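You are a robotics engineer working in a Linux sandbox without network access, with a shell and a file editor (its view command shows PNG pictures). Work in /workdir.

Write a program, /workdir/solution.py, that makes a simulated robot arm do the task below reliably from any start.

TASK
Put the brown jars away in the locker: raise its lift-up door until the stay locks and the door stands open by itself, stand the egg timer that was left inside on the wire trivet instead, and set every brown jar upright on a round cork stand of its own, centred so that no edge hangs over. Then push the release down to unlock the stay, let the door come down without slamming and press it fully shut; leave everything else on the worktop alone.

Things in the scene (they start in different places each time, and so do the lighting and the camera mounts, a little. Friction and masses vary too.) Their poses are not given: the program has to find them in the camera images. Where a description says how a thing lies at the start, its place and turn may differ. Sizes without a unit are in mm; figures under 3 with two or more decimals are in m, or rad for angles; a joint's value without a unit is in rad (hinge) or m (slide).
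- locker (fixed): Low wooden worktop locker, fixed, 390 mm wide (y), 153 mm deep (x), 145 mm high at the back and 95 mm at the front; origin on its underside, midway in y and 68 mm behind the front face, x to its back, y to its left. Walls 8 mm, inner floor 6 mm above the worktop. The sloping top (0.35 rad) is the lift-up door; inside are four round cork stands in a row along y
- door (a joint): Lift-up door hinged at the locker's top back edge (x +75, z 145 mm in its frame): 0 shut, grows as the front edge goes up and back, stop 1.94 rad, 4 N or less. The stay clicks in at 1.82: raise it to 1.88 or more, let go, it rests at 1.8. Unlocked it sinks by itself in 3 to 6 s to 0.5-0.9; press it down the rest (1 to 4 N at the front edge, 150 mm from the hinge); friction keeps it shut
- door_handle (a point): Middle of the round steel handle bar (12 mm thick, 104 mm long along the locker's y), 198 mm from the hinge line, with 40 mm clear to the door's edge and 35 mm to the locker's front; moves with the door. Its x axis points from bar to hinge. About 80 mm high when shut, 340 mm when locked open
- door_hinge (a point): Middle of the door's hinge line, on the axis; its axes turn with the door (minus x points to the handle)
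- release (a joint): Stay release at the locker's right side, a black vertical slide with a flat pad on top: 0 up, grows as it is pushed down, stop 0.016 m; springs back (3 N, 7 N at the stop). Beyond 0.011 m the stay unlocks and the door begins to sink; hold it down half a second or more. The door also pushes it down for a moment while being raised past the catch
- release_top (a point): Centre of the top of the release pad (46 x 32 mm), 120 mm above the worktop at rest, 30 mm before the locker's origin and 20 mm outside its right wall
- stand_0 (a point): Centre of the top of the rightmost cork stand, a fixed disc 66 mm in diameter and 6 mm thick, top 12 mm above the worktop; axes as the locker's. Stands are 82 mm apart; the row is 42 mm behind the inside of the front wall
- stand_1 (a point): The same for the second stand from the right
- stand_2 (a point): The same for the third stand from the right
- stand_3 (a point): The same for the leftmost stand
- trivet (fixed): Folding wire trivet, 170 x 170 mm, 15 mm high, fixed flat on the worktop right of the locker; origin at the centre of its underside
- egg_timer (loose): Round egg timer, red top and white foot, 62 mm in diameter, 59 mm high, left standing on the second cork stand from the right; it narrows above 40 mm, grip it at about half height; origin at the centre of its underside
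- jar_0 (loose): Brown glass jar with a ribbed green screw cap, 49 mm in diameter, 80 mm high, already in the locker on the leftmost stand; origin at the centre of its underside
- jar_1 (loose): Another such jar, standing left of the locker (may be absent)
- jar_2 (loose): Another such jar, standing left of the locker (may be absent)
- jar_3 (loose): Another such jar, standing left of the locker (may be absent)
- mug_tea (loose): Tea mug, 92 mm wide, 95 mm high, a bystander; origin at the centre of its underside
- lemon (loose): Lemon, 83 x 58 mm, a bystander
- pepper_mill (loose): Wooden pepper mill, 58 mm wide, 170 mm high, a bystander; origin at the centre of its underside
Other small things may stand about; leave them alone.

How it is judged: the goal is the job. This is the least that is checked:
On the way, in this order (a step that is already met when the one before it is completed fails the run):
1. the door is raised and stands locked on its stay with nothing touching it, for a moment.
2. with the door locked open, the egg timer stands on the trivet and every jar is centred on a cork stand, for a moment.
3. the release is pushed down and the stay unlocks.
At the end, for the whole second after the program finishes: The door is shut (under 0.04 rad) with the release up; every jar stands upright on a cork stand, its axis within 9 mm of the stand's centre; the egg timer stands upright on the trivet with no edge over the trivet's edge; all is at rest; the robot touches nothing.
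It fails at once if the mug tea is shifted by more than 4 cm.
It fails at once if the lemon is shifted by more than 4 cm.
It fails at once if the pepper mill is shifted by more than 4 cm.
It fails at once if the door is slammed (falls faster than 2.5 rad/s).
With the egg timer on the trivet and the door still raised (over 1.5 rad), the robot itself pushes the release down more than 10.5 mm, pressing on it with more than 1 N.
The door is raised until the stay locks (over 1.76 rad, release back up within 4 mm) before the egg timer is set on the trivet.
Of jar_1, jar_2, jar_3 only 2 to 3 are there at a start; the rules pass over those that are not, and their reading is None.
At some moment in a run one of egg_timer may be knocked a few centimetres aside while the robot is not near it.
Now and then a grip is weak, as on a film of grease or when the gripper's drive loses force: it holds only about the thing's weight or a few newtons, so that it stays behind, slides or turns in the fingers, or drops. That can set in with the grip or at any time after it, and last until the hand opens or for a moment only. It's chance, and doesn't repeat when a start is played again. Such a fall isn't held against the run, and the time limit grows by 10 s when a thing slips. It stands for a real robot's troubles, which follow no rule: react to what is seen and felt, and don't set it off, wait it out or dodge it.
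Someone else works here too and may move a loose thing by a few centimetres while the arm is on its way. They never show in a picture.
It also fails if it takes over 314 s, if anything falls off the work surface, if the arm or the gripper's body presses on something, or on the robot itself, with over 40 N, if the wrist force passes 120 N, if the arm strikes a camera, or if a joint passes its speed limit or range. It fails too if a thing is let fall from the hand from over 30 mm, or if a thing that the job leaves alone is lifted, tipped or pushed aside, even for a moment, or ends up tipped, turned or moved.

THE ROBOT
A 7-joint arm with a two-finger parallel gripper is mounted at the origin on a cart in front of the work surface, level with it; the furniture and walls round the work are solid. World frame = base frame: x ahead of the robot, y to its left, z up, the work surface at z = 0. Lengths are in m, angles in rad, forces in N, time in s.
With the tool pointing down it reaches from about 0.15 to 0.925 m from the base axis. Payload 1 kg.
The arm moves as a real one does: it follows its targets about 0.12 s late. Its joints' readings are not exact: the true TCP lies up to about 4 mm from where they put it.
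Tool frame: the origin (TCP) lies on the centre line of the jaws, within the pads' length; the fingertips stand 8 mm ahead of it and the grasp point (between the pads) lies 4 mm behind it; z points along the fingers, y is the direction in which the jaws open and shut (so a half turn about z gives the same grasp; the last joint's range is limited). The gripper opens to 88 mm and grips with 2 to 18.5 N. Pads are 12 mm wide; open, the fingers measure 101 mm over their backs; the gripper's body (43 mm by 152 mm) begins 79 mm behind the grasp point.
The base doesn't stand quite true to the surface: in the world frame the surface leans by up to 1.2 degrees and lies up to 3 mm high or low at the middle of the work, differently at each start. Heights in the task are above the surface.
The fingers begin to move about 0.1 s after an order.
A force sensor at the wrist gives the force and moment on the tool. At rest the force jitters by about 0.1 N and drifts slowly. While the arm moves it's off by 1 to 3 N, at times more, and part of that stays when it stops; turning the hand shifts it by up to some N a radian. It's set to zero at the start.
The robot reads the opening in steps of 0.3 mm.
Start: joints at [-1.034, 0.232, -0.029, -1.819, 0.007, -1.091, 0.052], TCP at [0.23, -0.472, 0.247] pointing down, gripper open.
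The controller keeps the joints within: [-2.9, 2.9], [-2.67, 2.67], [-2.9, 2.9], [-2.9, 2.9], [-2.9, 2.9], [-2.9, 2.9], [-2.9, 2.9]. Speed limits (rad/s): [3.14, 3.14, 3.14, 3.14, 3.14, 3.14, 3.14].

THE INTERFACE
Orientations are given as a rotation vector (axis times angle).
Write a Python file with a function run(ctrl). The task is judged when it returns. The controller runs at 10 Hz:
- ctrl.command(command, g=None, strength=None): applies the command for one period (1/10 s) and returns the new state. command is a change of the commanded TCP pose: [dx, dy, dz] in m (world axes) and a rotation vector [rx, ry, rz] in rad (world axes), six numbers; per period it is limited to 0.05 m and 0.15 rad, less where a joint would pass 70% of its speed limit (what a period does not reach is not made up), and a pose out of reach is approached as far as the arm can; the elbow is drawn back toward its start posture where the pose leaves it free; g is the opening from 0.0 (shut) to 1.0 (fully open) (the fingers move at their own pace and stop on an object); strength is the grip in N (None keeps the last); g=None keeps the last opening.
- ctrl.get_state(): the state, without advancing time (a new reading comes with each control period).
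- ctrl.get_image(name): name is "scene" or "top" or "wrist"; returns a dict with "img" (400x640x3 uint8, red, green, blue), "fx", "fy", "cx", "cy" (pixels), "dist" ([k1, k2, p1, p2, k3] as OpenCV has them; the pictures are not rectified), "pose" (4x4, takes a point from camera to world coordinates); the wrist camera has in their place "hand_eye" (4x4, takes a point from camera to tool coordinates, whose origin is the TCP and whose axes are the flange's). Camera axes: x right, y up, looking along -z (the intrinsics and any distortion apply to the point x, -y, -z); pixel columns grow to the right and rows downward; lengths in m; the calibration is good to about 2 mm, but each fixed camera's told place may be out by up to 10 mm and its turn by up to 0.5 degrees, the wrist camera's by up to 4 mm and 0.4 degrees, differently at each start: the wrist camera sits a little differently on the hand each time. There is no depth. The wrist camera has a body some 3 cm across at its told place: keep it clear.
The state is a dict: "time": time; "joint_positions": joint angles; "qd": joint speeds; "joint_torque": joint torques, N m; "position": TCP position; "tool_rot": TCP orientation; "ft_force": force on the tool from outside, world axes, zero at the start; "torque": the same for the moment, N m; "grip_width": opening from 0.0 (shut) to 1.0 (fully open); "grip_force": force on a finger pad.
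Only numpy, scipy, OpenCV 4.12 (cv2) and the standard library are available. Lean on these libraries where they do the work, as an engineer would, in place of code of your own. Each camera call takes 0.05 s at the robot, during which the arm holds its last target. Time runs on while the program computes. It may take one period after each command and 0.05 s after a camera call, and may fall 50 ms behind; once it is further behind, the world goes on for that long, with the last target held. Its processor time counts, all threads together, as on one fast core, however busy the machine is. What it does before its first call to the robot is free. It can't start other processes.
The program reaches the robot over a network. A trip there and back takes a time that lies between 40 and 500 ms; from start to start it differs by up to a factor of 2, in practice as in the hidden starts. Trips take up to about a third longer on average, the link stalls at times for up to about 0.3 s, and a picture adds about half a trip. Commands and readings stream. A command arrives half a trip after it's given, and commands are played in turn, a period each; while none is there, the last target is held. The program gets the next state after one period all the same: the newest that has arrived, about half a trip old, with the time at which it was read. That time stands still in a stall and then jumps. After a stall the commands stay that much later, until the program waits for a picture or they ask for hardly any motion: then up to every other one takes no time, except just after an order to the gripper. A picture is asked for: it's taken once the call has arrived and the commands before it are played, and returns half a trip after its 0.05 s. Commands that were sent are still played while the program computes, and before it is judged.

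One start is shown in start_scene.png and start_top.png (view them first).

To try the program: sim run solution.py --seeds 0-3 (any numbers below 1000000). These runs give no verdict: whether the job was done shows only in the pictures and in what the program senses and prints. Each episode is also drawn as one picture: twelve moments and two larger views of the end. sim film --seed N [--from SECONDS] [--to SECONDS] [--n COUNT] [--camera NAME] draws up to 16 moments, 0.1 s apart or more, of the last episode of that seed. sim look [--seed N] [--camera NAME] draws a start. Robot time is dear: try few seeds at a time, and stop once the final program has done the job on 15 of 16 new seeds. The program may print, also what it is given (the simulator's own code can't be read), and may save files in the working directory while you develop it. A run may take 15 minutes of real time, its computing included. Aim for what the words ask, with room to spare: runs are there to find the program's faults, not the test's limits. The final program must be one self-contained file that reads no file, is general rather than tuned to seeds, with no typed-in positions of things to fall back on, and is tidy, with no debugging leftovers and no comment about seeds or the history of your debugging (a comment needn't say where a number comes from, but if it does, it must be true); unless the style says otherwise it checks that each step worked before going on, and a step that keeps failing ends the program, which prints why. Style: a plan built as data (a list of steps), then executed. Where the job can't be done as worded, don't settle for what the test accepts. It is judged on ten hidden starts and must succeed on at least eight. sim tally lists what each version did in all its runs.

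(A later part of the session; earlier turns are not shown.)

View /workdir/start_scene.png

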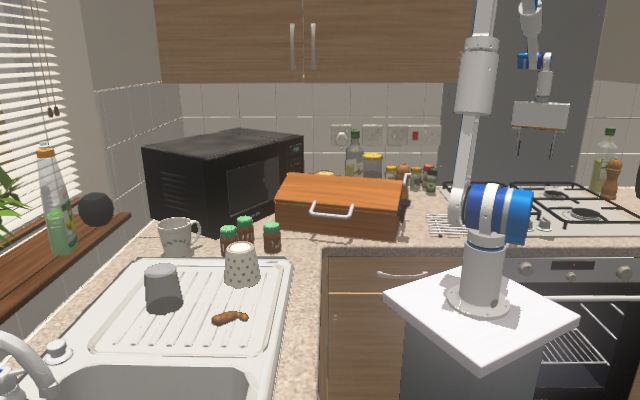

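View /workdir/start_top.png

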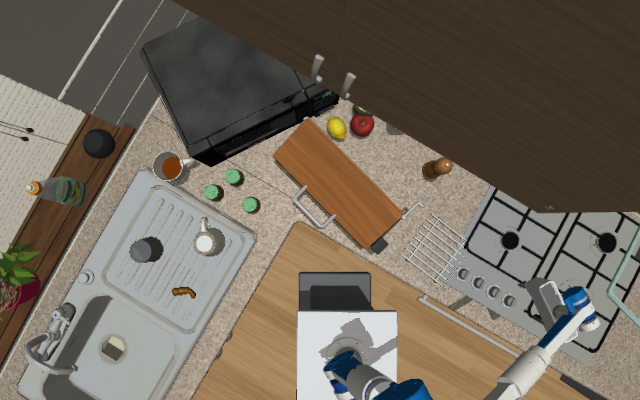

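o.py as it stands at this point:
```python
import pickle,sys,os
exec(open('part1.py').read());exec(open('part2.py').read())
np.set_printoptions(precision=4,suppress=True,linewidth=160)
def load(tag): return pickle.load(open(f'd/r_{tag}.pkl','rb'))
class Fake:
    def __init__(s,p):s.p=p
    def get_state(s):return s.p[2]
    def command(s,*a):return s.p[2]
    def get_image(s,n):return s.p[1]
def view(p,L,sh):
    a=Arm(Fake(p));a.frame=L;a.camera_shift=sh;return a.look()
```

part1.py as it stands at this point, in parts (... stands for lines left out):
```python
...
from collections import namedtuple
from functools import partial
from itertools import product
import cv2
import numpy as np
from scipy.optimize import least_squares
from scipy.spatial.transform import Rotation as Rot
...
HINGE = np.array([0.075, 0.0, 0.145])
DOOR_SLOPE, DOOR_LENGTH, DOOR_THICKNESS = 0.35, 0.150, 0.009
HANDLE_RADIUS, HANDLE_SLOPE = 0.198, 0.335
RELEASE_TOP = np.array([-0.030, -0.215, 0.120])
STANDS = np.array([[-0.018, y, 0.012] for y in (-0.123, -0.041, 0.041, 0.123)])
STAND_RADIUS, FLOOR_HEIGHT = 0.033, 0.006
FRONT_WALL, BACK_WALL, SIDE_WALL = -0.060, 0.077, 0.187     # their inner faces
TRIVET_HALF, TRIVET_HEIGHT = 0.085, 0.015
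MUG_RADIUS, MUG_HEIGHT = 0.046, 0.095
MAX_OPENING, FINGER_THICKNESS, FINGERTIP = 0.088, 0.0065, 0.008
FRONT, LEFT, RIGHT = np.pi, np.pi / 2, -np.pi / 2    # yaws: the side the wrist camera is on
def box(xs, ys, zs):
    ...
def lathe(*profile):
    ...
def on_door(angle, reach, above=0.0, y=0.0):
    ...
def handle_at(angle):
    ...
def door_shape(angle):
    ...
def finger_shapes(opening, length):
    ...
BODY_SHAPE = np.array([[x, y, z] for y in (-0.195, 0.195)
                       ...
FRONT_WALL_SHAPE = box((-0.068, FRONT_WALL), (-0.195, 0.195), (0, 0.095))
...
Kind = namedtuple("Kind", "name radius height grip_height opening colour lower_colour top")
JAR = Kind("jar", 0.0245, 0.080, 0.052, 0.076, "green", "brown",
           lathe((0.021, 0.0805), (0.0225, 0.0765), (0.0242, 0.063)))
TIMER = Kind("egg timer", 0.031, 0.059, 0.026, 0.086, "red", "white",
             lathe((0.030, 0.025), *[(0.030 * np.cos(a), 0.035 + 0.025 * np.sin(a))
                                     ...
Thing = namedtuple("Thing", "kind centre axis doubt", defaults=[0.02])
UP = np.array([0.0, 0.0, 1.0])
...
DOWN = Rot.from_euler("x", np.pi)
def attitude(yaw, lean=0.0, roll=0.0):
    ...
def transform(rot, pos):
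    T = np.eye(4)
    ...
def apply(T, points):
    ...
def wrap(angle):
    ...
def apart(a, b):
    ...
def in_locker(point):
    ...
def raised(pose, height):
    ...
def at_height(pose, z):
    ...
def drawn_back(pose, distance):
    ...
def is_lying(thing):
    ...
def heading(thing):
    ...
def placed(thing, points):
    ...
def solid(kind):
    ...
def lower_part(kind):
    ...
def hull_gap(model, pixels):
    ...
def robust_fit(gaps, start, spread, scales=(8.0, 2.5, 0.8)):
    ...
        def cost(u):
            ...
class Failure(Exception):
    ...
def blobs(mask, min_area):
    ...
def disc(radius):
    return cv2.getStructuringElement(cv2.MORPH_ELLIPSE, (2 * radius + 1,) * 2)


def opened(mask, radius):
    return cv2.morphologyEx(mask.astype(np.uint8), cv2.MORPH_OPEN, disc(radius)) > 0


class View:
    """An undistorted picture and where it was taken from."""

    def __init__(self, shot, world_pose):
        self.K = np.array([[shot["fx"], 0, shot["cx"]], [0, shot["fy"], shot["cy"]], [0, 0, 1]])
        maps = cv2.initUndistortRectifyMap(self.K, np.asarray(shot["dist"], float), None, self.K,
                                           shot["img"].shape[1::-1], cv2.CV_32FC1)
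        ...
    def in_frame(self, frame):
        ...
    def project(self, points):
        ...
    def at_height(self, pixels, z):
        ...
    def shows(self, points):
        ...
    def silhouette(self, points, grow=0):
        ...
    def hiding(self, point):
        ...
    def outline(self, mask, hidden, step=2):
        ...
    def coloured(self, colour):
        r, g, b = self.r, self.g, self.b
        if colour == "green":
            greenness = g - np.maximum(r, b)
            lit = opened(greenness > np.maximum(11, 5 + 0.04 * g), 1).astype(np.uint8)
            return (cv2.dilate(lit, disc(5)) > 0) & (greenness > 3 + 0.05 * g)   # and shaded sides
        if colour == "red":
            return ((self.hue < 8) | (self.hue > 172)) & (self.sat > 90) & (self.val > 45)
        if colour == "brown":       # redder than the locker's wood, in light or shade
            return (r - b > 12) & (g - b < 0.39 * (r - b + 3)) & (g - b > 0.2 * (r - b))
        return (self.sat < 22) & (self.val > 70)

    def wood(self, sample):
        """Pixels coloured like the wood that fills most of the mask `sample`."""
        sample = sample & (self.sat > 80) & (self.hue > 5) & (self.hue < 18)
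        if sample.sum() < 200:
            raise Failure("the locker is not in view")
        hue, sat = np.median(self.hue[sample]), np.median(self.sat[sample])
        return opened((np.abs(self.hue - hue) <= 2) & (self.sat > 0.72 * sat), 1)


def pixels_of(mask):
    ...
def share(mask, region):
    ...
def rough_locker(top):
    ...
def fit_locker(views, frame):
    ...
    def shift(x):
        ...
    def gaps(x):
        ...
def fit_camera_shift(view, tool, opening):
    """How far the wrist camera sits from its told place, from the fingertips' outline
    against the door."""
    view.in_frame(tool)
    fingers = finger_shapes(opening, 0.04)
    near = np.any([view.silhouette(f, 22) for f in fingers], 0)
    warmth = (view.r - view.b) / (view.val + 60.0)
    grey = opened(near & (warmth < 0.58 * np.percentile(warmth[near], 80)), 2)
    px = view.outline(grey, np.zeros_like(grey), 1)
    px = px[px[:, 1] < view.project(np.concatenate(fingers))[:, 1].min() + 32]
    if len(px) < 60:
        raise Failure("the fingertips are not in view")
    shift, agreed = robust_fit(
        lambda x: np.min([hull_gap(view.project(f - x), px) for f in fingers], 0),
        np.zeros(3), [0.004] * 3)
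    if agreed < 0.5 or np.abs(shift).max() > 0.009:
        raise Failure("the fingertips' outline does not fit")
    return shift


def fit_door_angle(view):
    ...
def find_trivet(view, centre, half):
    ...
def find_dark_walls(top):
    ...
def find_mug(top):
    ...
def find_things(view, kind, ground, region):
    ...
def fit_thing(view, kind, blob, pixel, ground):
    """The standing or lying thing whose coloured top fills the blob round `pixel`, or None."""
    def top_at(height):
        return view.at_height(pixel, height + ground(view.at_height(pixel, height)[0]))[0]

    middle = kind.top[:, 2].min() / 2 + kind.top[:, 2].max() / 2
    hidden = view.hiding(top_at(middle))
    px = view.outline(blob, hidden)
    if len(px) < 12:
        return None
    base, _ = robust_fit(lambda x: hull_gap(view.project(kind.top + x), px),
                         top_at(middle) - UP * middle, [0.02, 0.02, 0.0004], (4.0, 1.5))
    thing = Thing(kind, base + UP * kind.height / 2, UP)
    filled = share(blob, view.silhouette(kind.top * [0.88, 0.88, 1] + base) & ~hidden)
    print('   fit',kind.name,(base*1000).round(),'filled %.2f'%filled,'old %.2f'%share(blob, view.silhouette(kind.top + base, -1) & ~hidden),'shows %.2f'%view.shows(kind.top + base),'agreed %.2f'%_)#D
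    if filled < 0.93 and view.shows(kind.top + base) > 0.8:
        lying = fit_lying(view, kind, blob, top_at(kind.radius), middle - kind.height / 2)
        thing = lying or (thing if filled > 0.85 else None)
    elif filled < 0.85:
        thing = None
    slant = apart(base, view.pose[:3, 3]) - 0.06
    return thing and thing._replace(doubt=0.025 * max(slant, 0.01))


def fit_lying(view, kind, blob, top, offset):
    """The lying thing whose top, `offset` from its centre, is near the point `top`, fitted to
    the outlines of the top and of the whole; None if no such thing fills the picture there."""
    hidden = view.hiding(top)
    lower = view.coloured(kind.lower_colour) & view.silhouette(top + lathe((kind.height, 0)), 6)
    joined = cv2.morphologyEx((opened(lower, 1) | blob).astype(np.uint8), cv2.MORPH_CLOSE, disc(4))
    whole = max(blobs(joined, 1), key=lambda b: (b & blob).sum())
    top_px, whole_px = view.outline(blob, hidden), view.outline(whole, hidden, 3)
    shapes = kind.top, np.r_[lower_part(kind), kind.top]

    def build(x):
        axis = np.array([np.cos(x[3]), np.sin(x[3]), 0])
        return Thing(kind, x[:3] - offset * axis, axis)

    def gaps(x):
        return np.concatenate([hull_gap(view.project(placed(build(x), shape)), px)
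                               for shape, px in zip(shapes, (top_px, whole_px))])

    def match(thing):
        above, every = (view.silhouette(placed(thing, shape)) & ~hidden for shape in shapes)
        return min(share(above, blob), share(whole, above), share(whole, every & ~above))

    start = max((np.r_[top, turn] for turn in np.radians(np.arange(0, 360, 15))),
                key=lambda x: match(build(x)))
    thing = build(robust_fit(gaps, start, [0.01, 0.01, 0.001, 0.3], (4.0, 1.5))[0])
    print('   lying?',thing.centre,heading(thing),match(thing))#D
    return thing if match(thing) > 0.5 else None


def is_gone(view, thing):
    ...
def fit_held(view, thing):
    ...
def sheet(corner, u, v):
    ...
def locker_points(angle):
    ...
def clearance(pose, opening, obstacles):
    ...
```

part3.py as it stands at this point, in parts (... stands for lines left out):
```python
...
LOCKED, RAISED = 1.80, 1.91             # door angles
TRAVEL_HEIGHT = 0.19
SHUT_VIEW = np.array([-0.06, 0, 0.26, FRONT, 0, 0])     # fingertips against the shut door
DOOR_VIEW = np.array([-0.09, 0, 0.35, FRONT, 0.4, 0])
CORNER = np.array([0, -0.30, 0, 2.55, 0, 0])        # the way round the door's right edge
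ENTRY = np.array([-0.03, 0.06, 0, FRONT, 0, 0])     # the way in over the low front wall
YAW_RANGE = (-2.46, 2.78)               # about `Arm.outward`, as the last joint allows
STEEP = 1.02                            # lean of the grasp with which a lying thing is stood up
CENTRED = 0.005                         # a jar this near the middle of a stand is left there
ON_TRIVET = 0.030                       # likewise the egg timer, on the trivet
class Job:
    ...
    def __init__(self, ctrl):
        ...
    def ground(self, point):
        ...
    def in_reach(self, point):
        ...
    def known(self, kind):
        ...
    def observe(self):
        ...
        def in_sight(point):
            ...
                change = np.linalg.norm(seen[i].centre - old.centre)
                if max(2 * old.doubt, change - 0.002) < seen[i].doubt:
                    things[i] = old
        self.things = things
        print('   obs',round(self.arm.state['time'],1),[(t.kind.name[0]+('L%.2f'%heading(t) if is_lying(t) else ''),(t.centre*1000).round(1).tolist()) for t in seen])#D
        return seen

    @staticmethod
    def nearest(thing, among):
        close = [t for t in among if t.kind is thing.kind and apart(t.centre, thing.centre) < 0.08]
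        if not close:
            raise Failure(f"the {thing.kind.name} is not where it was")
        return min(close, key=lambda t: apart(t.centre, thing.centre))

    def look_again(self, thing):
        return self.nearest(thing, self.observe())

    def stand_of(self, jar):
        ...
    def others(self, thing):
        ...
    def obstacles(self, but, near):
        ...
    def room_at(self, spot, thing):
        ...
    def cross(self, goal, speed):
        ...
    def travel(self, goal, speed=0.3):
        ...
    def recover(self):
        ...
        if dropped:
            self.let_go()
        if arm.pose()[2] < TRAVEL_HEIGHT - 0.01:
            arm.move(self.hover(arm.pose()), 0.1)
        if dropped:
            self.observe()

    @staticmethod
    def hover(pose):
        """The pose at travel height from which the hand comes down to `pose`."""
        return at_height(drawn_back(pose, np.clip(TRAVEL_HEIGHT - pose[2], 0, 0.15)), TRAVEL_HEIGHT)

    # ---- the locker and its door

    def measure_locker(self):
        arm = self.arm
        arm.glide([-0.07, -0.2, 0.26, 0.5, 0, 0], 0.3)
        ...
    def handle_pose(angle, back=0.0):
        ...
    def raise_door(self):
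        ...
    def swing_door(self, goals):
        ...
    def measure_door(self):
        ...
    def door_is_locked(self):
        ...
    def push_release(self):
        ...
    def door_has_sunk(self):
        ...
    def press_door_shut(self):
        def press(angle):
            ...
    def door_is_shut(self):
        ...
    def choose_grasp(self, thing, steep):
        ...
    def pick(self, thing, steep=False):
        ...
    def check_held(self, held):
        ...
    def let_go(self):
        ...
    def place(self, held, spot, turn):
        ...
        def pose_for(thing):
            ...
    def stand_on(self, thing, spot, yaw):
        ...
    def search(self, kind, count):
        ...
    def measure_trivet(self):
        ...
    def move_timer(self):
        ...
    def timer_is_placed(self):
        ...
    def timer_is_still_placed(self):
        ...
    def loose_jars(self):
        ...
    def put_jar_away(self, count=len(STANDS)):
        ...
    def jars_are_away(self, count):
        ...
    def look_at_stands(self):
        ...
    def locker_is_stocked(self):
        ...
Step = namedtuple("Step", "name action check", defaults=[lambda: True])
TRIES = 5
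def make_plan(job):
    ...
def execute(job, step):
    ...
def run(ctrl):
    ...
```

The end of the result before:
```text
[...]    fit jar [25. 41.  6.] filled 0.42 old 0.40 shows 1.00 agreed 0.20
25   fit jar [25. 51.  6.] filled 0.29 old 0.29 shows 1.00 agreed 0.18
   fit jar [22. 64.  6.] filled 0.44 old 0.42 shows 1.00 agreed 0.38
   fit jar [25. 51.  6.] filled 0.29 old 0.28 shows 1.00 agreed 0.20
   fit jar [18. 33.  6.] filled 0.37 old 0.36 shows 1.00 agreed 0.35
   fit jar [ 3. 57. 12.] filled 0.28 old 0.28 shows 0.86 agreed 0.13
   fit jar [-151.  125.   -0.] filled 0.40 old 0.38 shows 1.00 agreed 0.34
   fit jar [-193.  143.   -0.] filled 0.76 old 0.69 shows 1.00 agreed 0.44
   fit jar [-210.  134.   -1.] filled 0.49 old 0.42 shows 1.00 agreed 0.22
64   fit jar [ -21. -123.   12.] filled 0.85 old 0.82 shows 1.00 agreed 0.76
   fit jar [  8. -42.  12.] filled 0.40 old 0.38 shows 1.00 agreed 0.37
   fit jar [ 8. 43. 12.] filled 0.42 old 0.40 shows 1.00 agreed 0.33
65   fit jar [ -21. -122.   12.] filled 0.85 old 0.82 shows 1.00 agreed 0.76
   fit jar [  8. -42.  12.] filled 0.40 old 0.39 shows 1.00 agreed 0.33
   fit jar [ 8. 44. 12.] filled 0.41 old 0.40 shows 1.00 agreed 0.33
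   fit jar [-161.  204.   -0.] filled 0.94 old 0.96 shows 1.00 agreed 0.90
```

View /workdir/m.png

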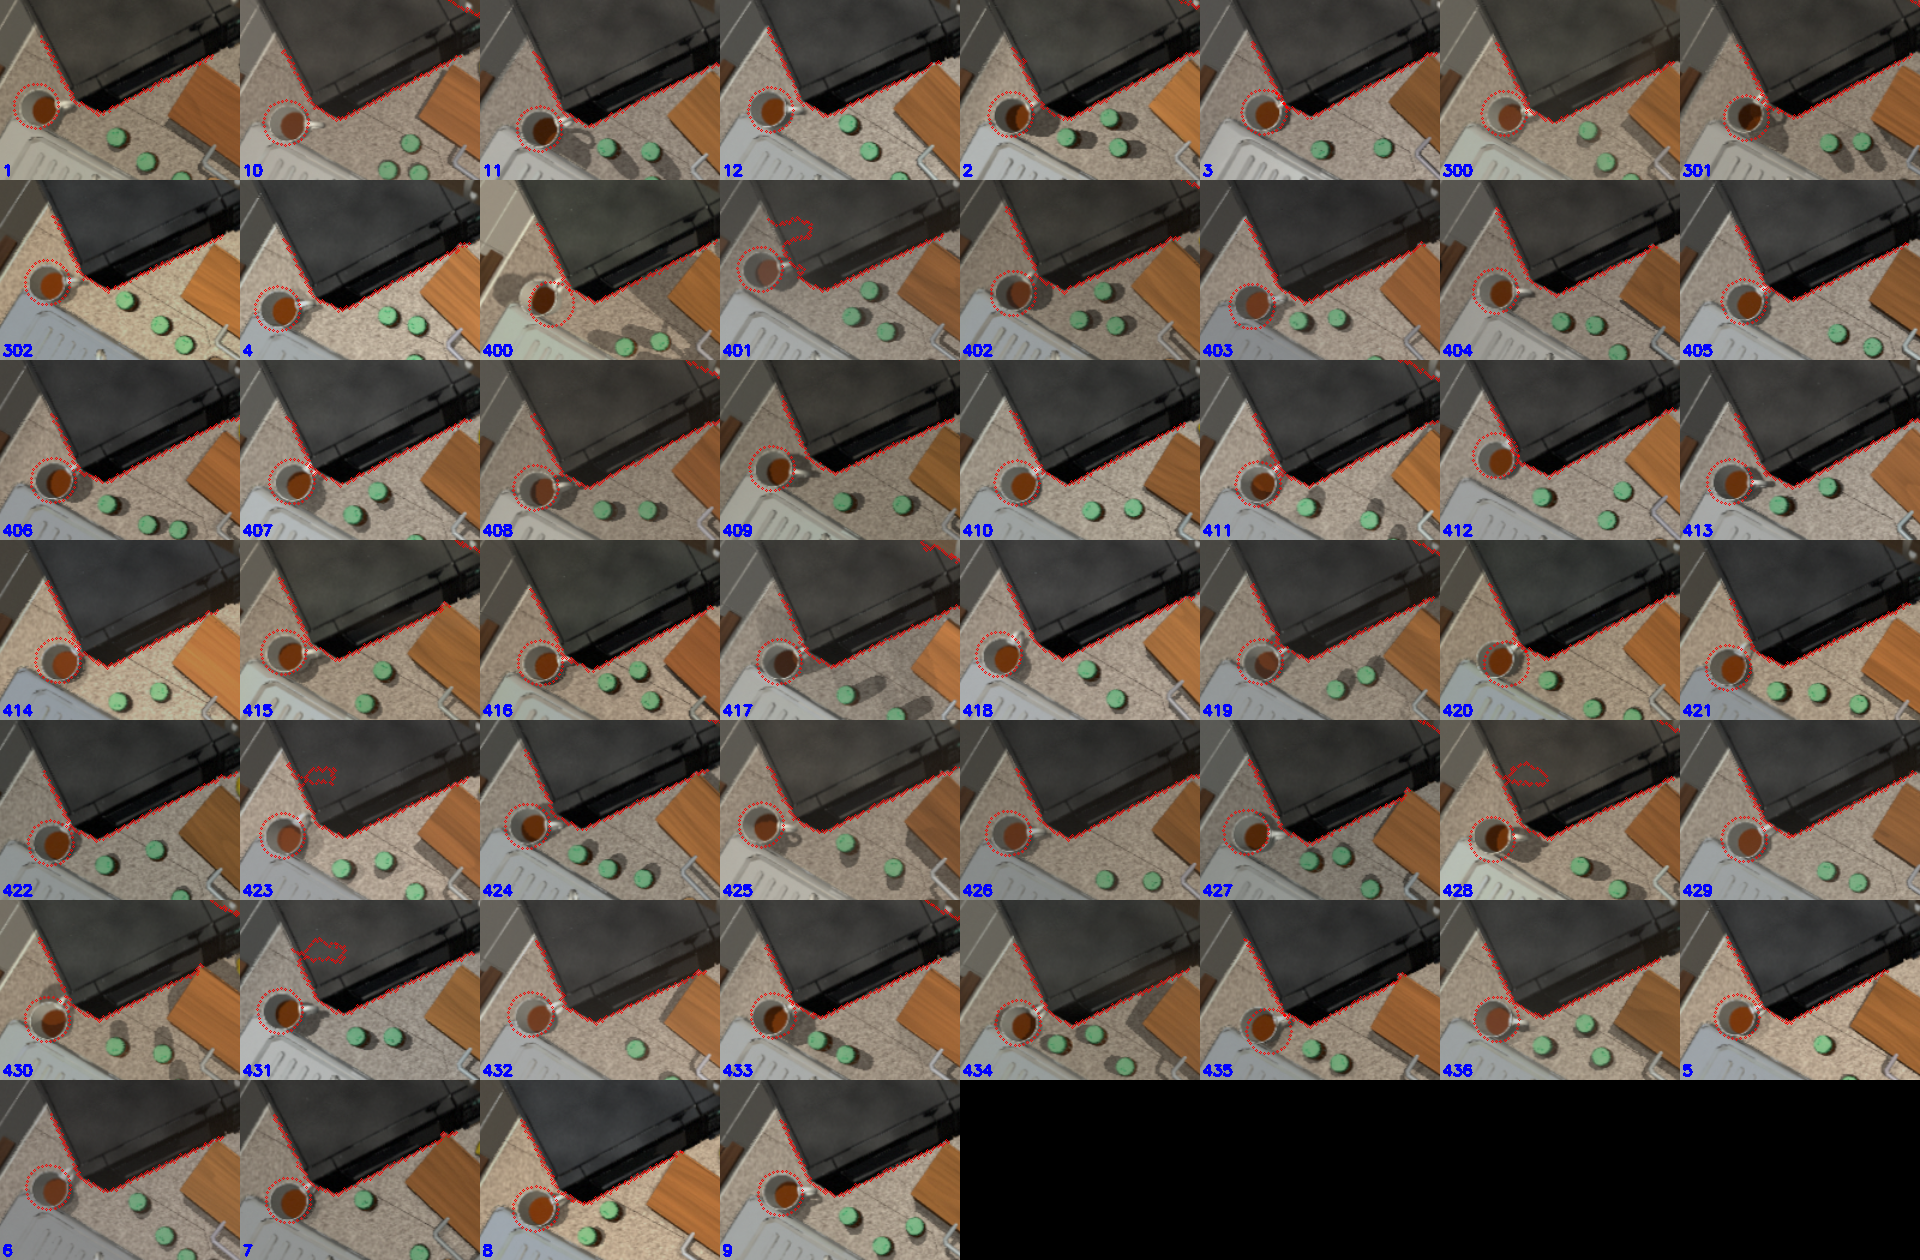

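```bash
cd /workdir && grep -n -A6 -B2 'fit jar \[  [67]. -4[23]' o6.txt | cut -c1-170; grep -n '^[567] ' o6.txt | cut -c1-60; tail -32 o6.txt | cut -c1-170
```

```text
218-   obs 118.9 [('e', [102.1, -363.9, 44.2])]
219-25   fit jar [-15. 123.  12.] filled 0.99 old 0.98 shows 1.00 agreed 0.92
220:   fit jar [  6. -43.  12.] filled 0.51 old 0.49 shows 1.00 agreed 0.30
221-   lying? [ 0.0267 -0.0186  0.0305] -1.4289932186798737 0.4868204283360791
222-   obs 136.6 [('j', [-15.2, 123.4, 52.0])]
223-26   fit jar [-15. 123.  12.] filled 0.99 old 0.98 shows 1.00 agreed 0.94
224:   fit jar [  6. -43.  12.] filled 0.51 old 0.49 shows 1.00 agreed 0.28
225-   lying? [ 0.031  -0.0178  0.0307] -2.0660649282145416 0.48663967611336034
226-   obs 137.4 [('j', [-15.2, 123.3, 52.0])]
227-27   obs 149.3 []
228-28   fit egg timer [ 102. -364.   15.] filled 1.00 old 0.99 shows 1.00 agreed 1.00
229-   obs 157.0 [('e', [101.6, -364.1, 44.2])]
230-   fit jar [-138.  272.   -0.] filled 0.94 old 0.94 shows 1.00 agreed 0.95
--
269-   obs 123.2 [('e', [63.2, -378.6, 44.8])]
270-25   fit jar [-20. 125.  12.] filled 0.98 old 0.95 shows 1.00 agreed 0.88
271:   fit jar [  6. -42.  12.] filled 0.42 old 0.40 shows 1.00 agreed 0.28
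272-   lying? [ 0.0378 -0.0189  0.0312] -1.8478492690767638 0.5103626943005182
273-   obs 140.5 [('j', [-20.3, 125.1, 52.0]), ('jL-1.85', [37.8, -18.9, 31.2])]
274-26   fit jar [-20. 125.  12.] filled 0.97 old 0.95 shows 1.00 agreed 0.88
275-   fit jar [ -18. -122.   12.] filled 0.78 old 0.75 shows 1.00 agreed 0.73
276-   lying? [ 0.0199 -0.176   0.0316] 1.8223954944119667 0.7853260869565217
277:   fit jar [  7. -43.  12.] filled 0.43 old 0.40 shows 1.00 agreed 0.32
278-   lying? [ 0.0346 -0.0723  0.0311] 1.6246867645296428 0.5372750642673522
279-   fit jar [-21. -40.  12.] filled 0.08 old 0.09 shows 1.00 agreed 0.44
280-   lying? [ 0.0283 -0.0335  0.0311] -1.9092971907308949 0.5324881141045958
281-   obs 141.3 [('j', [-20.4, 124.9, 52.0]), ('jL1.82', [19.9, -176.0, 31.6]), ('jL1.62', [34.6, -72.3, 31.1]), ('jL-1.91', [28.3, -33.5, 31.1])]
282-slow 0.3328666687011719
283-27   obs 153.1 []
3:5   fit jar [-189.  118.   -0.] filled 1.00 old 0.95 shows
7:6   fit jar [-189.  118.   -0.] filled 1.00 old 0.92 shows
11:7   fit jar [-189.  118.    0.] filled 1.00 old 0.96 show
103:5   fit jar [-189.   80.    0.] filled 1.00 old 0.95 sho
108:6   fit jar [-188.   80.    0.] filled 1.00 old 0.95 sho
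113:7   fit jar [-189.   81.    0.] filled 1.00 old 0.98 sho
178:5   fit jar [-171.   53.   -0.] filled 1.00 old 1.00 sho
182:6   fit jar [-171.   53.   -0.] filled 1.00 old 1.00 sho
186:7   fit jar [-171.   54.    0.] filled 1.00 old 0.99 sho
232:5   fit jar [-20. 125.  12.] filled 1.00 old 0.98 shows 
235:6   fit jar [-20. 125.  12.] filled 1.00 old 0.98 shows 
238:7   fit egg timer [-16.   0.  12.] filled 1.00 old 1.00 
289:5   fit jar [-134.  124.    0.] filled 1.00 old 0.99 sho
293:6   fit jar [-134.  125.    0.] filled 1.00 old 0.99 sho
297:7   fit jar [-132.  123.    1.] filled 1.00 old 1.00 sho
452:5   fit jar [-165.  120.    0.] filled 1.00 old 0.99 sho
456:5   fit jar [-126.  189.    0.] filled 1.00 old 0.99 sho
460:6   fit jar [-126.  189.    0.] filled 1.00 old 0.98 sho
464:7   fit jar [-128.  188.    0.] filled 1.00 old 1.00 sho
484:5   fit jar [-162.  124.    0.] filled 1.00 old 0.99 sho
489:6   fit jar [-162.  124.    0.] filled 1.00 old 0.99 sho
494:7   fit jar [-164.  122.    0.] filled 1.00 old 0.98 sho
   fit jar [-161.  313.   -0.] filled 0.98 old 0.97 shows 1.00 agreed 1.00
   fit jar [-161.  204.   -0.] filled 0.94 old 0.96 shows 1.00 agreed 0.90
   fit jar [-168.  124.    0.] filled 0.99 old 0.99 shows 1.00 agreed 0.82
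5   fit jar [-162.  124.    0.] filled 1.00 old 0.99 shows 0.78 agreed 0.96
   fit jar [-189.  196.   -0.] filled 1.00 old 0.97 shows 0.34 agreed 1.00
   fit jar [-19. 126.  12.] filled 1.00 old 0.97 shows 1.00 agreed 0.98
   fit egg timer [-26. -35.  12.] filled 1.00 old 0.99 shows 1.00 agreed 1.00
   obs 36.3 [('j', [-19.0, 125.6, 52.0]), ('e', [-25.9, -34.8, 41.5])]
6   fit jar [-162.  124.    0.] filled 1.00 old 0.99 shows 0.79 agreed 0.98
   fit jar [-189.  196.   -0.] filled 1.00 old 0.96 shows 0.34 agreed 1.00
   fit jar [-19. 126.  12.] filled 1.00 old 0.97 shows 1.00 agreed 0.98
   fit egg timer [-26. -35.  12.] filled 1.00 old 0.98 shows 1.00 agreed 1.00
   obs 37.0 [('j', [-19.0, 125.5, 52.0]), ('e', [-25.9, -34.9, 41.5])]
7   fit jar [-164.  122.    0.] filled 1.00 old 0.98 shows 0.68 agreed 0.89
   fit jar [-191.  194.    0.] filled 1.00 old 0.98 shows 0.24 agreed 1.00
   fit jar [-19. 125.  11.] filled 1.00 old 0.93 shows 1.00 agreed 0.80
   fit egg timer [-27. -36.  12.] filled 1.00 old 0.99 shows 1.00 agreed 0.98
   obs 39.2 [('j', [-18.9, 125.0, 51.4]), ('e', [-26.9, -36.2, 41.4])]
   grasp (array([-0.0269, -0.0362,  0.0379,  3.1416,  0.    ,  0.    ]), 0.086) 0.0250804738815016
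0.009682416915893555
8   fit egg timer [-24. -36.  12.] filled 1.00 old 0.99 shows 1.00 agreed 1.00
   obs 41.1 [('e', [-23.8, -36.0, 41.6])]
9   fit egg timer [-24. -36.  12.] filled 1.00 old 0.99 shows 1.00 agreed 1.00
   obs 42.7 [('e', [-24.4, -35.9, 41.7])]
10   fit jar [-165.  122.   -0.] filled 1.00 old 0.98 shows 0.28 agreed 0.98
   fit jar [-20. 124.  11.] filled 1.00 old 0.96 shows 1.00 agreed 0.91
   fit egg timer [-28. -36.  12.] filled 1.00 old 0.99 shows 1.00 agreed 1.00
   obs 45.0 [('j', [-20.4, 123.8, 51.3]), ('e', [-28.0, -36.1, 41.7])]
11   fit jar [-192.  191.   -0.] filled 1.00 old 0.98 shows 1.00 agreed 0.92
   fit jar [-166.  119.    0.] filled 1.00 old 0.97 shows 1.00 agreed 0.93
   fit jar [-159.  308.    0.] filled 1.00 old 0.99 shows 1.00 agreed 1.00
   obs 47.6 [('j', [-192.3, 191.1, 39.7]), ('j', [-165.5, 118.8, 40.1]), ('j', [-158.9, 308.4, 40.5])]
```

```bash
cd /workdir && python3 - <<'E'
s=open('part1.py').read()
a=s.index("    if filled < 0.93 and");b=s.index("    slant = apart(base")
s=s[:a]+'''    if filled < 0.88:
        lying, match = None, 0
        if view.shows(kind.top + base) > 0.8:
            lying, match = fit_lying(view, kind, blob, top_at(kind.radius), middle)
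        thing = lying if match > max(0.5, filled - 0.1) else thing if filled > 0.75 else None
'''+s[b:]
s=s.replace('''def fit_lying(view, kind, blob, top, offset):
    """The lying thing whose top, `offset` from its centre, is near the point `top`, fitted to
    the outlines of the top and of the whole; None if no such thing fills the picture there."""
    hidden = view.hiding(top)
''','''def fit_lying(view, kind, blob, top, middle):
    """The lying thing whose top, `middle` from its underside, is near the point `top`, fitted to
    the outlines of the top and of the whole, and how well it fills the picture there (0 to 1)."""
    hidden, offset = view.hiding(top), middle - kind.height / 2
''')
s=s.replace("    return thing if match(thing) > 0.5 else None","    return thing, match(thing)")
s=''.join(l for l in s.splitlines(True) if "print('   fit'" not in l)
open('part1.py','w').write(s)
s=open('part3.py').read()
s=s.replace('''    @staticmethod
    def nearest(thing, among):
        close = [t for t in among if t.kind is thing.kind and apart(t.centre, thing.centre) < 0.08]
        if not close:
''','''    def nearest(self, thing, among):
        """The thing as it is now; if it is not among them, it has to be searched for anew."""
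        close = [t for t in among if t.kind is thing.kind and apart(t.centre, thing.centre) < 0.08]
        if not close:
            self.things = self.others(thing)
''')
open('part3.py','w').write(s)
E
cat > t13.py <<'E'
from o import *
import io,contextlib,copy
exec(open('part3.py').read())
def spoil(p,q):
    p=[p[0],dict(p[1]),p[2]];im=p[1]['img'].astype('f4')
    if q is None:return p
    y,x=np.mgrid[:400,:640];w=(q['a']*np.exp(-((x-q['x'])**2+(y-q['y'])**2)/2/q['s']**2)+q['h'])[...,None]
    m=.5*cv2.resize(cv2.GaussianBlur(im[::8,::8],(0,0),5),(640,400))+.5*im.mean((0,1))
    im=(im*(1-w)+w*m)*q['g']
    p[1]['img']=(im+np.random.randn(400,640,3)*1.5).clip(0,255).astype('u1');return p
def stages(pics,dbg,q):
    R={}
    def T(n,f):
        try:
            with contextlib.redirect_stdout(io.StringIO()):R[n]=f()
        except Failure as e:R[n]=str(e)
    L,sh=dbg['L'],dbg['sh'];V=lambda i,sh=sh:view(spoil(pics[i],q),L,sh)
    def top():
        j=Job(Fake(spoil(pics[0],q)));return np.r_[j.arm.frame[:2,3],apply(j.arm.frame,j.trivet)[:2],j.jar_count]*[.2,.2,.2,.2,1]
    T('top',top)
    with contextlib.redirect_stdout(io.StringIO()):j=Job(Fake(pics[0]))
    F=j.arm.frame.copy()
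    T('trivet',lambda:find_trivet(view(spoil(pics[1],q),F,sh*0),j.trivet,.035)*.5)
    def shift():
        a=Arm(Fake(pics[2]));return fit_camera_shift(V(2,sh*0),a.tool(),a.opening())
    T('shift',shift)
    T('locker',lambda:apply(fit_locker([V(3),V(4)],fit_locker([V(3)],F)),STANDS[[0,3]]).ravel())
    T('shut',lambda:np.array([fit_door_angle(V(3))*.1]))
    T('open',lambda:np.array([fit_door_angle(V(6))*.05]))
    j.arm.frame=L;j.arm.camera_shift=sh
    for i in range(7,min(len(pics),22)):
        if pics[i][2]['grip_width']<.8:continue
        def obs():
            j.arm.ctrl=Fake(spoil(pics[i],q));s=sorted(j.observe(),key=lambda t:t.centre[1]);return np.array([np.r_[t.centre[:2],t.axis[2]] for t in s]).ravel()
        T(f'obs{i}',obs)
    return R
rng=np.random.default_rng(int(sys.argv[1]))
for tag in sys.argv[2:]:
    log,pics,dbg=load(tag);R0=stages(pics,dbg,None)
    for k in range(6):
        q=dict(a=rng.uniform(0,.4),x=rng.uniform(150,490),y=rng.uniform(80,320),s=rng.uniform(50,120),h=rng.uniform(0,.2),g=rng.uniform(.75,1.2)*(1+rng.uniform(-.05,.05,3)))
        R=stages(pics,dbg,q);bad=[]
        for n in R:
            a,b=R0[n],R[n]
            if isinstance(a,str) or isinstance(b,str):bad.append(f'{n}:{b if isinstance(b,str) else "ok"}')
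            elif a.shape!=b.shape:bad.append(f'{n}:count {len(a)//3}->{len(b)//3}')
            elif len(a) and abs(a-b).max()>.0015:bad.append(f'{n}:{abs(a-b).max()*1000:.1f}')
        print(tag,'a%.2f h%.2f'%(q['a'],q['h']),q['g'].round(2),bad,flush=True)
E
nproc; export OMP_NUM_THREADS=1; (python3 t13.py 1 510625 328423 > a1 2>&1 &  python3 t13.py 2 332221 160235 > a2 2>&1 & python3 t13.py 3 504963 219161 > a3 2>&1 & python3 t13.py 4 249812 439388 > a4 2>&1; wait); cat a1 a2 a3 a4
```

```text
4
510625 a0.20 h0.06 [0.97 0.93 0.95] []
510625 a0.01 h0.16 [0.88 0.85 0.88] []
510625 a0.08 h0.10 [1.25 1.22 1.2 ] ['obs21:count 2->1']
510625 a0.11 h0.02 [1.06 1.04 1.07] []
510625 a0.02 h0.13 [1.14 1.11 1.17] []
510625 a0.20 h0.16 [1.09 1.02 1.09] []
328423 a0.08 h0.18 [0.94 0.91 0.98] []
328423 a0.29 h0.13 [1.16 1.07 1.11] ['obs7:count 1->2', 'obs16:count 1->0']
328423 a0.36 h0.13 [1.2  1.21 1.18] ['obs7:count 1->2', 'obs16:count 1->0', 'obs21:count 2->1']
328423 a0.10 h0.01 [1.08 1.11 1.1 ] []
328423 a0.28 h0.05 [0.9  0.95 0.93] []
328423 a0.29 h0.13 [1.1  1.12 1.08] ['obs16:count 1->0']
332221 a0.10 h0.12 [1.04 1.03 1.05] []
332221 a0.26 h0.13 [0.95 0.98 0.96] []
332221 a0.16 h0.18 [1.08 1.15 1.1 ] []
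332221 a0.28 h0.18 [1.09 1.07 1.05] []
332221 a0.21 h0.18 [1.06 1.03 1.05] ['obs16:1000.0', 'obs21:count 2->3']
332221 a0.14 h0.01 [1.06 1.11 1.1 ] []
160235 a0.15 h0.08 [0.81 0.81 0.85] ['locker:1.9']
160235 a0.05 h0.09 [0.98 0.97 1.01] ['locker:1.8']
160235 a0.30 h0.19 [0.87 0.86 0.81] []
160235 a0.12 h0.06 [0.78 0.73 0.72] []
160235 a0.39 h0.08 [0.92 0.87 0.88] []
160235 a0.08 h0.06 [1.21 1.11 1.13] ["locker:the locker's outline does not fit"]
504963 a0.03 h0.02 [0.94 0.91 0.97] []
504963 a0.05 h0.12 [1.13 1.06 1.1 ] ['obs7:count 3->2', 'obs10:count 2->0', 'obs11:1000.0']
504963 a0.28 h0.06 [0.93 0.9  0.89] ['obs7:count 3->2', 'obs11:6.4']
504963 a0.31 h0.02 [1.09 1.02 1.06] ['obs7:count 3->2', 'obs10:count 2->0', 'obs11:6.5']
504963 a0.12 h0.17 [1.07 1.08 1.04] []
504963 a0.30 h0.08 [0.93 0.99 0.95] ['obs9:6.1']
219161 a0.35 h0.12 [0.81 0.86 0.86] ["shift:the fingertips' outline does not fit", 'obs7:2.7', 'obs10:count 2->1']
219161 a0.23 h0.03 [1.2  1.2  1.24] ["shift:the fingertips' outline does not fit", 'obs7:2.1', 'obs10:count 2->1']
219161 a0.31 h0.02 [0.81 0.87 0.81] ['top:7 jars are seen beside the locker', 'obs10:count 2->1']
219161 a0.12 h0.14 [0.85 0.86 0.81] ['shift:4.1', 'obs7:2.2', 'obs10:count 2->1']
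219161 a0.27 h0.13 [0.99 0.96 0.98] ["shift:the fingertips' outline does not fit", 'obs7:count 2->1', 'obs10:count 2->0', 'obs11:count 3->4']
219161 a0.05 h0.08 [0.76 0.74 0.78] ['obs10:count 2->1']
249812 a0.38 h0.12 [0.95 0.89 0.95] ['obs8:count 1->2', 'obs15:4.1', 'obs16:4.3', 'obs17:5.9']
249812 a0.22 h0.16 [1.18 1.25 1.24] ['obs15:count 1->0', 'obs16:count 3->1', 'obs17:count 1->0']
249812 a0.07 h0.13 [0.81 0.81 0.81] ['obs17:5.4']
249812 a0.38 h0.13 [1.18 1.15 1.22] ['obs8:count 1->2', 'obs15:4.3', 'obs16:1000.0', 'obs17:9.2']
249812 a0.20 h0.14 [1.06 1.09 1.08] ['obs15:count 1->0', 'obs17:16.4']
249812 a0.07 h0.08 [1.03 1.13 1.09] ['top:1000.0', 'obs15:count 1->0', 'obs16:count 3->2', 'obs17:count 1->0']
439388 a0.33 h0.19 [0.94 0.99 0.98] ['shift:2.0', "locker:the locker's outline does not fit", 'obs16:count 1->0', 'obs17:count 2->1', 'obs18:count 1->0', 'obs19:1.9']
439388 a0.16 h0.08 [1.19 1.11 1.1 ] ['shift:1.7', 'obs7:1000.0', 'obs12:count 4->2', 'obs16:14.6', 'obs17:count 2->1', 'obs18:16.9', 'obs19:count 1->0', 'obs20:5.9']
439388 a0.32 h0.01 [1.07 1.09 1.02] ["shift:the fingertips' outline does not fit", 'obs16:count 1->0', 'obs17:count 2->1', 'obs18:count 1->0']
439388 a0.26 h0.13 [1.02 0.96 0.98] ['shift:1.8', 'obs12:count 4->3', 'obs13:5.1', 'obs16:16.0', 'obs17:1000.0', 'obs18:66.2', 'obs19:count 1->0', 'obs20:count 1->0']
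439388 a0.03 h0.13 [0.97 0.98 1.01] ["shift:the fingertips' outline does not fit", 'obs17:1.8']
439388 a0.24 h0.06 [1.09 1.08 1.12] ["shift:the fingertips' outline does not fit", 'obs16:6.7', 'obs17:7.9', 'obs18:9.8']
```

```bash
cd /workdir && cat > t14.py <<'E'
src=open('t13.py').read().split('def stages')[0];exec(src)
out=[]
Q=dict(a=.3,x=320,y=250,s=90,h=.1,g=np.array([1.05,1,1]))
for tag in('219161','439388','160235','504963'):
    log,pics,dbg=load(tag);row=[]
    for q in(None,Q):
        view_=v=view(spoil(pics[2],q),dbg['L'],dbg['sh']*0);a=Arm(Fake(pics[2]));v.in_frame(a.tool())
        fingers = finger_shapes(a.opening(), 0.04)
        near = np.any([v.silhouette(f, 22) for f in fingers], 0)
        warmth = (v.r - v.b) / (v.val + 60.0)
        grey = opened(near & (warmth < 0.58 * np.percentile(warmth[near], 80)), 2)
        im=v.img[...,::-1].copy();px=v.outline(grey,np.zeros_like(grey),1)
        r=np.s_[200:330,160:480]
        for p in px.round().astype(int):im[p[1],p[0]]=(0,255,0)
        row+=[cv2.resize(im[r],None,fx=1.5,fy=1.5),cv2.resize(np.dstack([(warmth*400).clip(0,255).astype('u1')]*3)[r],None,fx=1.5,fy=1.5)]
    out.append(np.hstack(row))
for tag,q in(('160235',dict(a=.08,x=320,y=200,s=90,h=.06,g=np.array([1.21,1.11,1.13]))),('439388',dict(a=.33,x=320,y=200,s=90,h=.19,g=np.array([.94,.99,.98])))):
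    log,pics,dbg=load(tag);row=[]
    for i in(3,4):
        v=view(spoil(pics[i],q),dbg['L'],dbg['sh']);shape=np.r_[BODY_SHAPE,door_shape(0)]
        w=v.wood(v.silhouette(shape,-15))&v.silhouette(shape,40)
        row+=[cv2.resize(x,(480,300)) for x in(v.img[...,::-1],np.dstack([w*255]*3).astype('u1'))]
    out.append(np.hstack(row))
cv2.imwrite('m.png',np.vstack(out))
E
python3 t14.py
```

View /workdir/m.png

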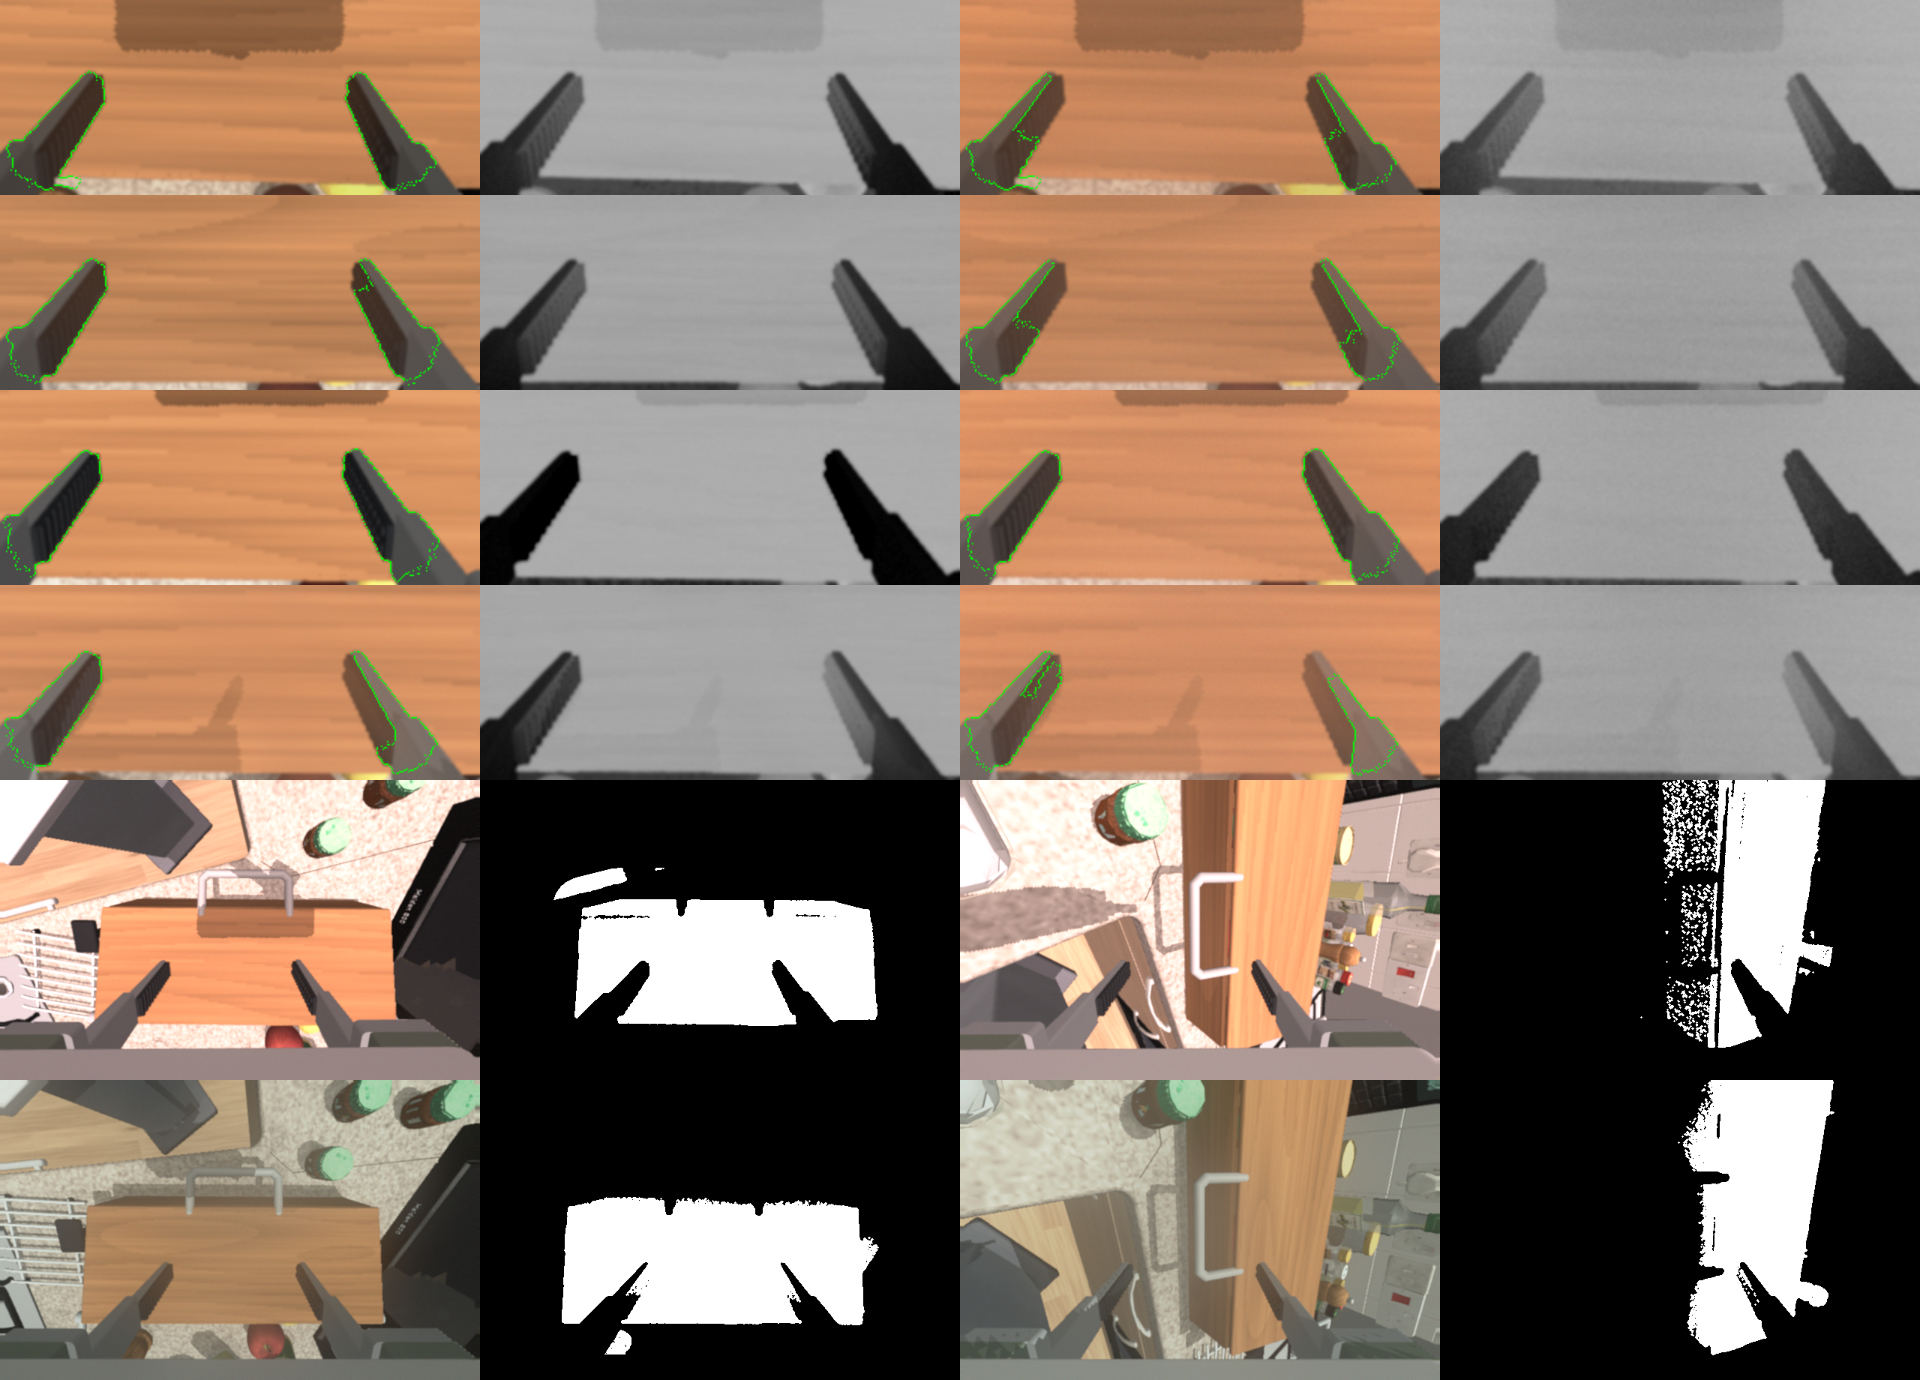

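```bash
cd /workdir && python3 - <<'E'
s=open('part1.py').read()
a=s.index("    near = np.any([view.silhouette(f, 22)");b=s.index("    if len(px) < 60:")
s=s[:a]+'''    warmth = (view.r - view.b) / (view.val + 60.0)
    last_row = int(view.project(np.concatenate(fingers))[:, 1].min()) + 32
    grey = np.zeros_like(view.hidden)
    for finger in fingers:
        near = view.silhouette(finger, 22)
        pad, door = np.percentile(warmth[:last_row][near[:last_row]], (8, 70))
        grey |= opened(near & (warmth < 0.38 * pad + 0.62 * door), 2)
    px = view.outline(grey, np.zeros_like(grey), 1)
    px = px[px[:, 1] < last_row]
'''+s[b:]
a=s.index('        if colour == "red":');b=s.index("    def wood(")
s=s[:a]+'''        if colour == "white":
            return (self.sat < 22) & (self.val > 70)
        yellowness = (g - b) / (np.abs(r - b) + 3)      # judged against the wood in the picture
        wooden = (self.sat > 80) & (self.hue > 6) & (self.hue < 18)
        wood = np.median(yellowness[wooden]) if wooden.sum() > 8000 else 0.42
        if colour == "red":
            return ((yellowness < min(wood - 0.14, 0.25)) & (yellowness > -0.25) & (r > g)
                    & (self.sat > 90) & (self.val > 45))
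        return (r - b > 12) & (yellowness < min(wood - 0.02, 0.39)) & (yellowness > 0.18)   # brown

'''+s[b:]
s=s.replace('''        return opened((np.abs(self.hue - hue) <= 2) & (self.sat > 0.72 * sat), 1)''','''        return opened(closed((np.abs(self.hue - hue) <= 2) & (self.sat > 0.72 * sat), 1), 2)''')
s=s.replace('''class View:''','''def closed(mask, radius):
    return cv2.morphologyEx(mask.astype(np.uint8), cv2.MORPH_CLOSE, disc(radius)) > 0


class View:''')
s=s.replace('''    joined = cv2.morphologyEx((opened(lower, 1) | blob).astype(np.uint8), cv2.MORPH_CLOSE, disc(4))
    whole = max(blobs(joined, 1), key''','''    whole = max(blobs(closed(opened(lower, 1) | blob, 4), 1), key''')
open('part1.py','w').write(s)
E
export OMP_NUM_THREADS=1; (python3 t13.py 1 510625 328423 > a1 2>&1 &  python3 t13.py 2 332221 160235 > a2 2>&1 & python3 t13.py 3 504963 219161 > a3 2>&1 & python3 t13.py 4 249812 439388 > a4 2>&1; wait); cat a1 a2 a3 a4 | grep -v '\[\]$'
cat > t15.py <<'E'
from o import *
_r=robust_fit
def robust_fit(*a):
    x=_r(*a);print('%.2f'%x[1],end=' ');return x
import o;o.robust_fit=robust_fit
for tag in '249812 510625 328423 332221 439388 160235 504963 219161'.split():
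    log,pics,dbg=load(tag);L,sh=dbg['L'],dbg['sh'];a=Arm(Fake(pics[2]))
    print(tag,(fit_camera_shift(view(pics[2],L,sh*0),a.tool(),a.opening())-sh)*1000,end=' ')
    F=fit_locker([view(pics[3],L,sh),view(pics[4],L,sh)],fit_locker([view(pics[3],L,sh)],L));print((apply(F,STANDS[[0,3]])-apply(L,STANDS[[0,3]])).ravel().round(4)*1000)
E
python3 t15.py
```

```text
510625 a0.08 h0.10 [1.25 1.22 1.2 ] ['obs21:count 2->1']
328423 a0.29 h0.13 [1.16 1.07 1.11] ['obs7:count 1->2', 'obs16:count 1->0']
328423 a0.36 h0.13 [1.2  1.21 1.18] ['obs16:count 1->0', 'obs21:count 2->1']
328423 a0.29 h0.13 [1.1  1.12 1.08] ['obs16:count 1->0']
332221 a0.21 h0.18 [1.06 1.03 1.05] ['obs16:count 1->0', 'obs21:count 2->1']
160235 a0.30 h0.19 [0.87 0.86 0.81] ['locker:2.4']
160235 a0.39 h0.08 [0.92 0.87 0.88] ['locker:1.6']
160235 a0.08 h0.06 [1.21 1.11 1.13] ["locker:the locker's outline does not fit"]
504963 a0.05 h0.12 [1.13 1.06 1.1 ] ['obs7:count 3->2', 'obs10:count 2->0', 'obs11:7.8']
504963 a0.28 h0.06 [0.93 0.9  0.89] ['obs7:count 3->2', 'obs11:6.2']
504963 a0.31 h0.02 [1.09 1.02 1.06] ['obs7:count 3->1', 'obs10:count 2->0', 'obs11:6.5']
504963 a0.30 h0.08 [0.93 0.99 0.95] ['obs9:2.8']
219161 a0.23 h0.03 [1.2  1.2  1.24] ['obs7:2.2']
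219161 a0.31 h0.02 [0.81 0.87 0.81] ['top:8 jars are seen beside the locker']
219161 a0.12 h0.14 [0.85 0.86 0.81] ['obs7:2.1']
219161 a0.27 h0.13 [0.99 0.96 0.98] ['obs7:count 2->1', 'obs10:count 1->0', 'obs11:count 3->1']
249812 a0.38 h0.12 [0.95 0.89 0.95] ['obs7:count 1->2', 'obs8:count 1->2', 'obs12:count 1->2']
249812 a0.22 h0.16 [1.18 1.25 1.24] ['obs15:count 1->0', 'obs16:count 3->1', 'obs17:count 1->0']
249812 a0.38 h0.13 [1.18 1.15 1.22] ['obs16:1000.0']
249812 a0.20 h0.14 [1.06 1.09 1.08] ['obs15:count 1->0', 'obs17:count 1->0']
249812 a0.07 h0.08 [1.03 1.13 1.09] ['top:1000.0', 'obs15:count 1->0', 'obs16:count 3->2', 'obs17:count 1->0']
439388 a0.33 h0.19 [0.94 0.99 0.98] ['locker:2.1', 'obs16:count 1->0', 'obs17:count 2->1', 'obs18:count 1->0', 'obs19:1.7']
439388 a0.16 h0.08 [1.19 1.11 1.1 ] ['obs7:count 2->1', 'obs12:count 4->1', 'obs17:count 2->1', 'obs19:count 1->0', 'obs20:5.5']
439388 a0.32 h0.01 [1.07 1.09 1.02] ['obs16:count 1->0', 'obs17:count 2->1', 'obs18:count 1->0']
439388 a0.26 h0.13 [1.02 0.96 0.98] ['obs12:count 4->2', 'obs13:6.6', 'obs17:count 2->0', 'obs18:count 1->0', 'obs19:count 1->0', 'obs20:count 1->0']
0.85 249812 [ 0.0042  0.0089 -0.0304] 0.88 0.88 [ 0.1 -0.1 -0.4 -0.1 -0.   0.1]
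0.95 510625 [ 0.0126  0.011  -0.0821] 0.87 0.81 [-0.  -0.   0.1  0.  -0.1 -0.1]
0.94 328423 [ 0.0037  0.0035 -0.0423] 0.78 0.80 [ 0.1 -0.2 -0.4 -0.1 -0.   0.1]
0.91 332221 [ 0.0164  0.0005 -0.0519] 0.88 0.87 [ 0.  -0.  -0.1 -0.  -0.   0. ]
0.90 439388 [ 0.2     0.114  -1.2211] 0.81 0.67 [-0.1 -0.  -0.1 -0.1  0.   0.1]
0.92 160235 [ 0.0137  0.0064 -0.0354] 0.87 0.71 [ 0.9  0.5 -1.7  0.9  0.6  0.1]
0.94 504963 [ 0.0672  0.1806 -0.9169] 0.76 0.65 [ 0.   0.1 -0.3  0.1  0.  -0. ]
0.93 219161 [ 0.1228 -0.0199 -0.8083] 0.87 0.77 [-0.  -0.   0.1  0.  -0.  -0. ]
```

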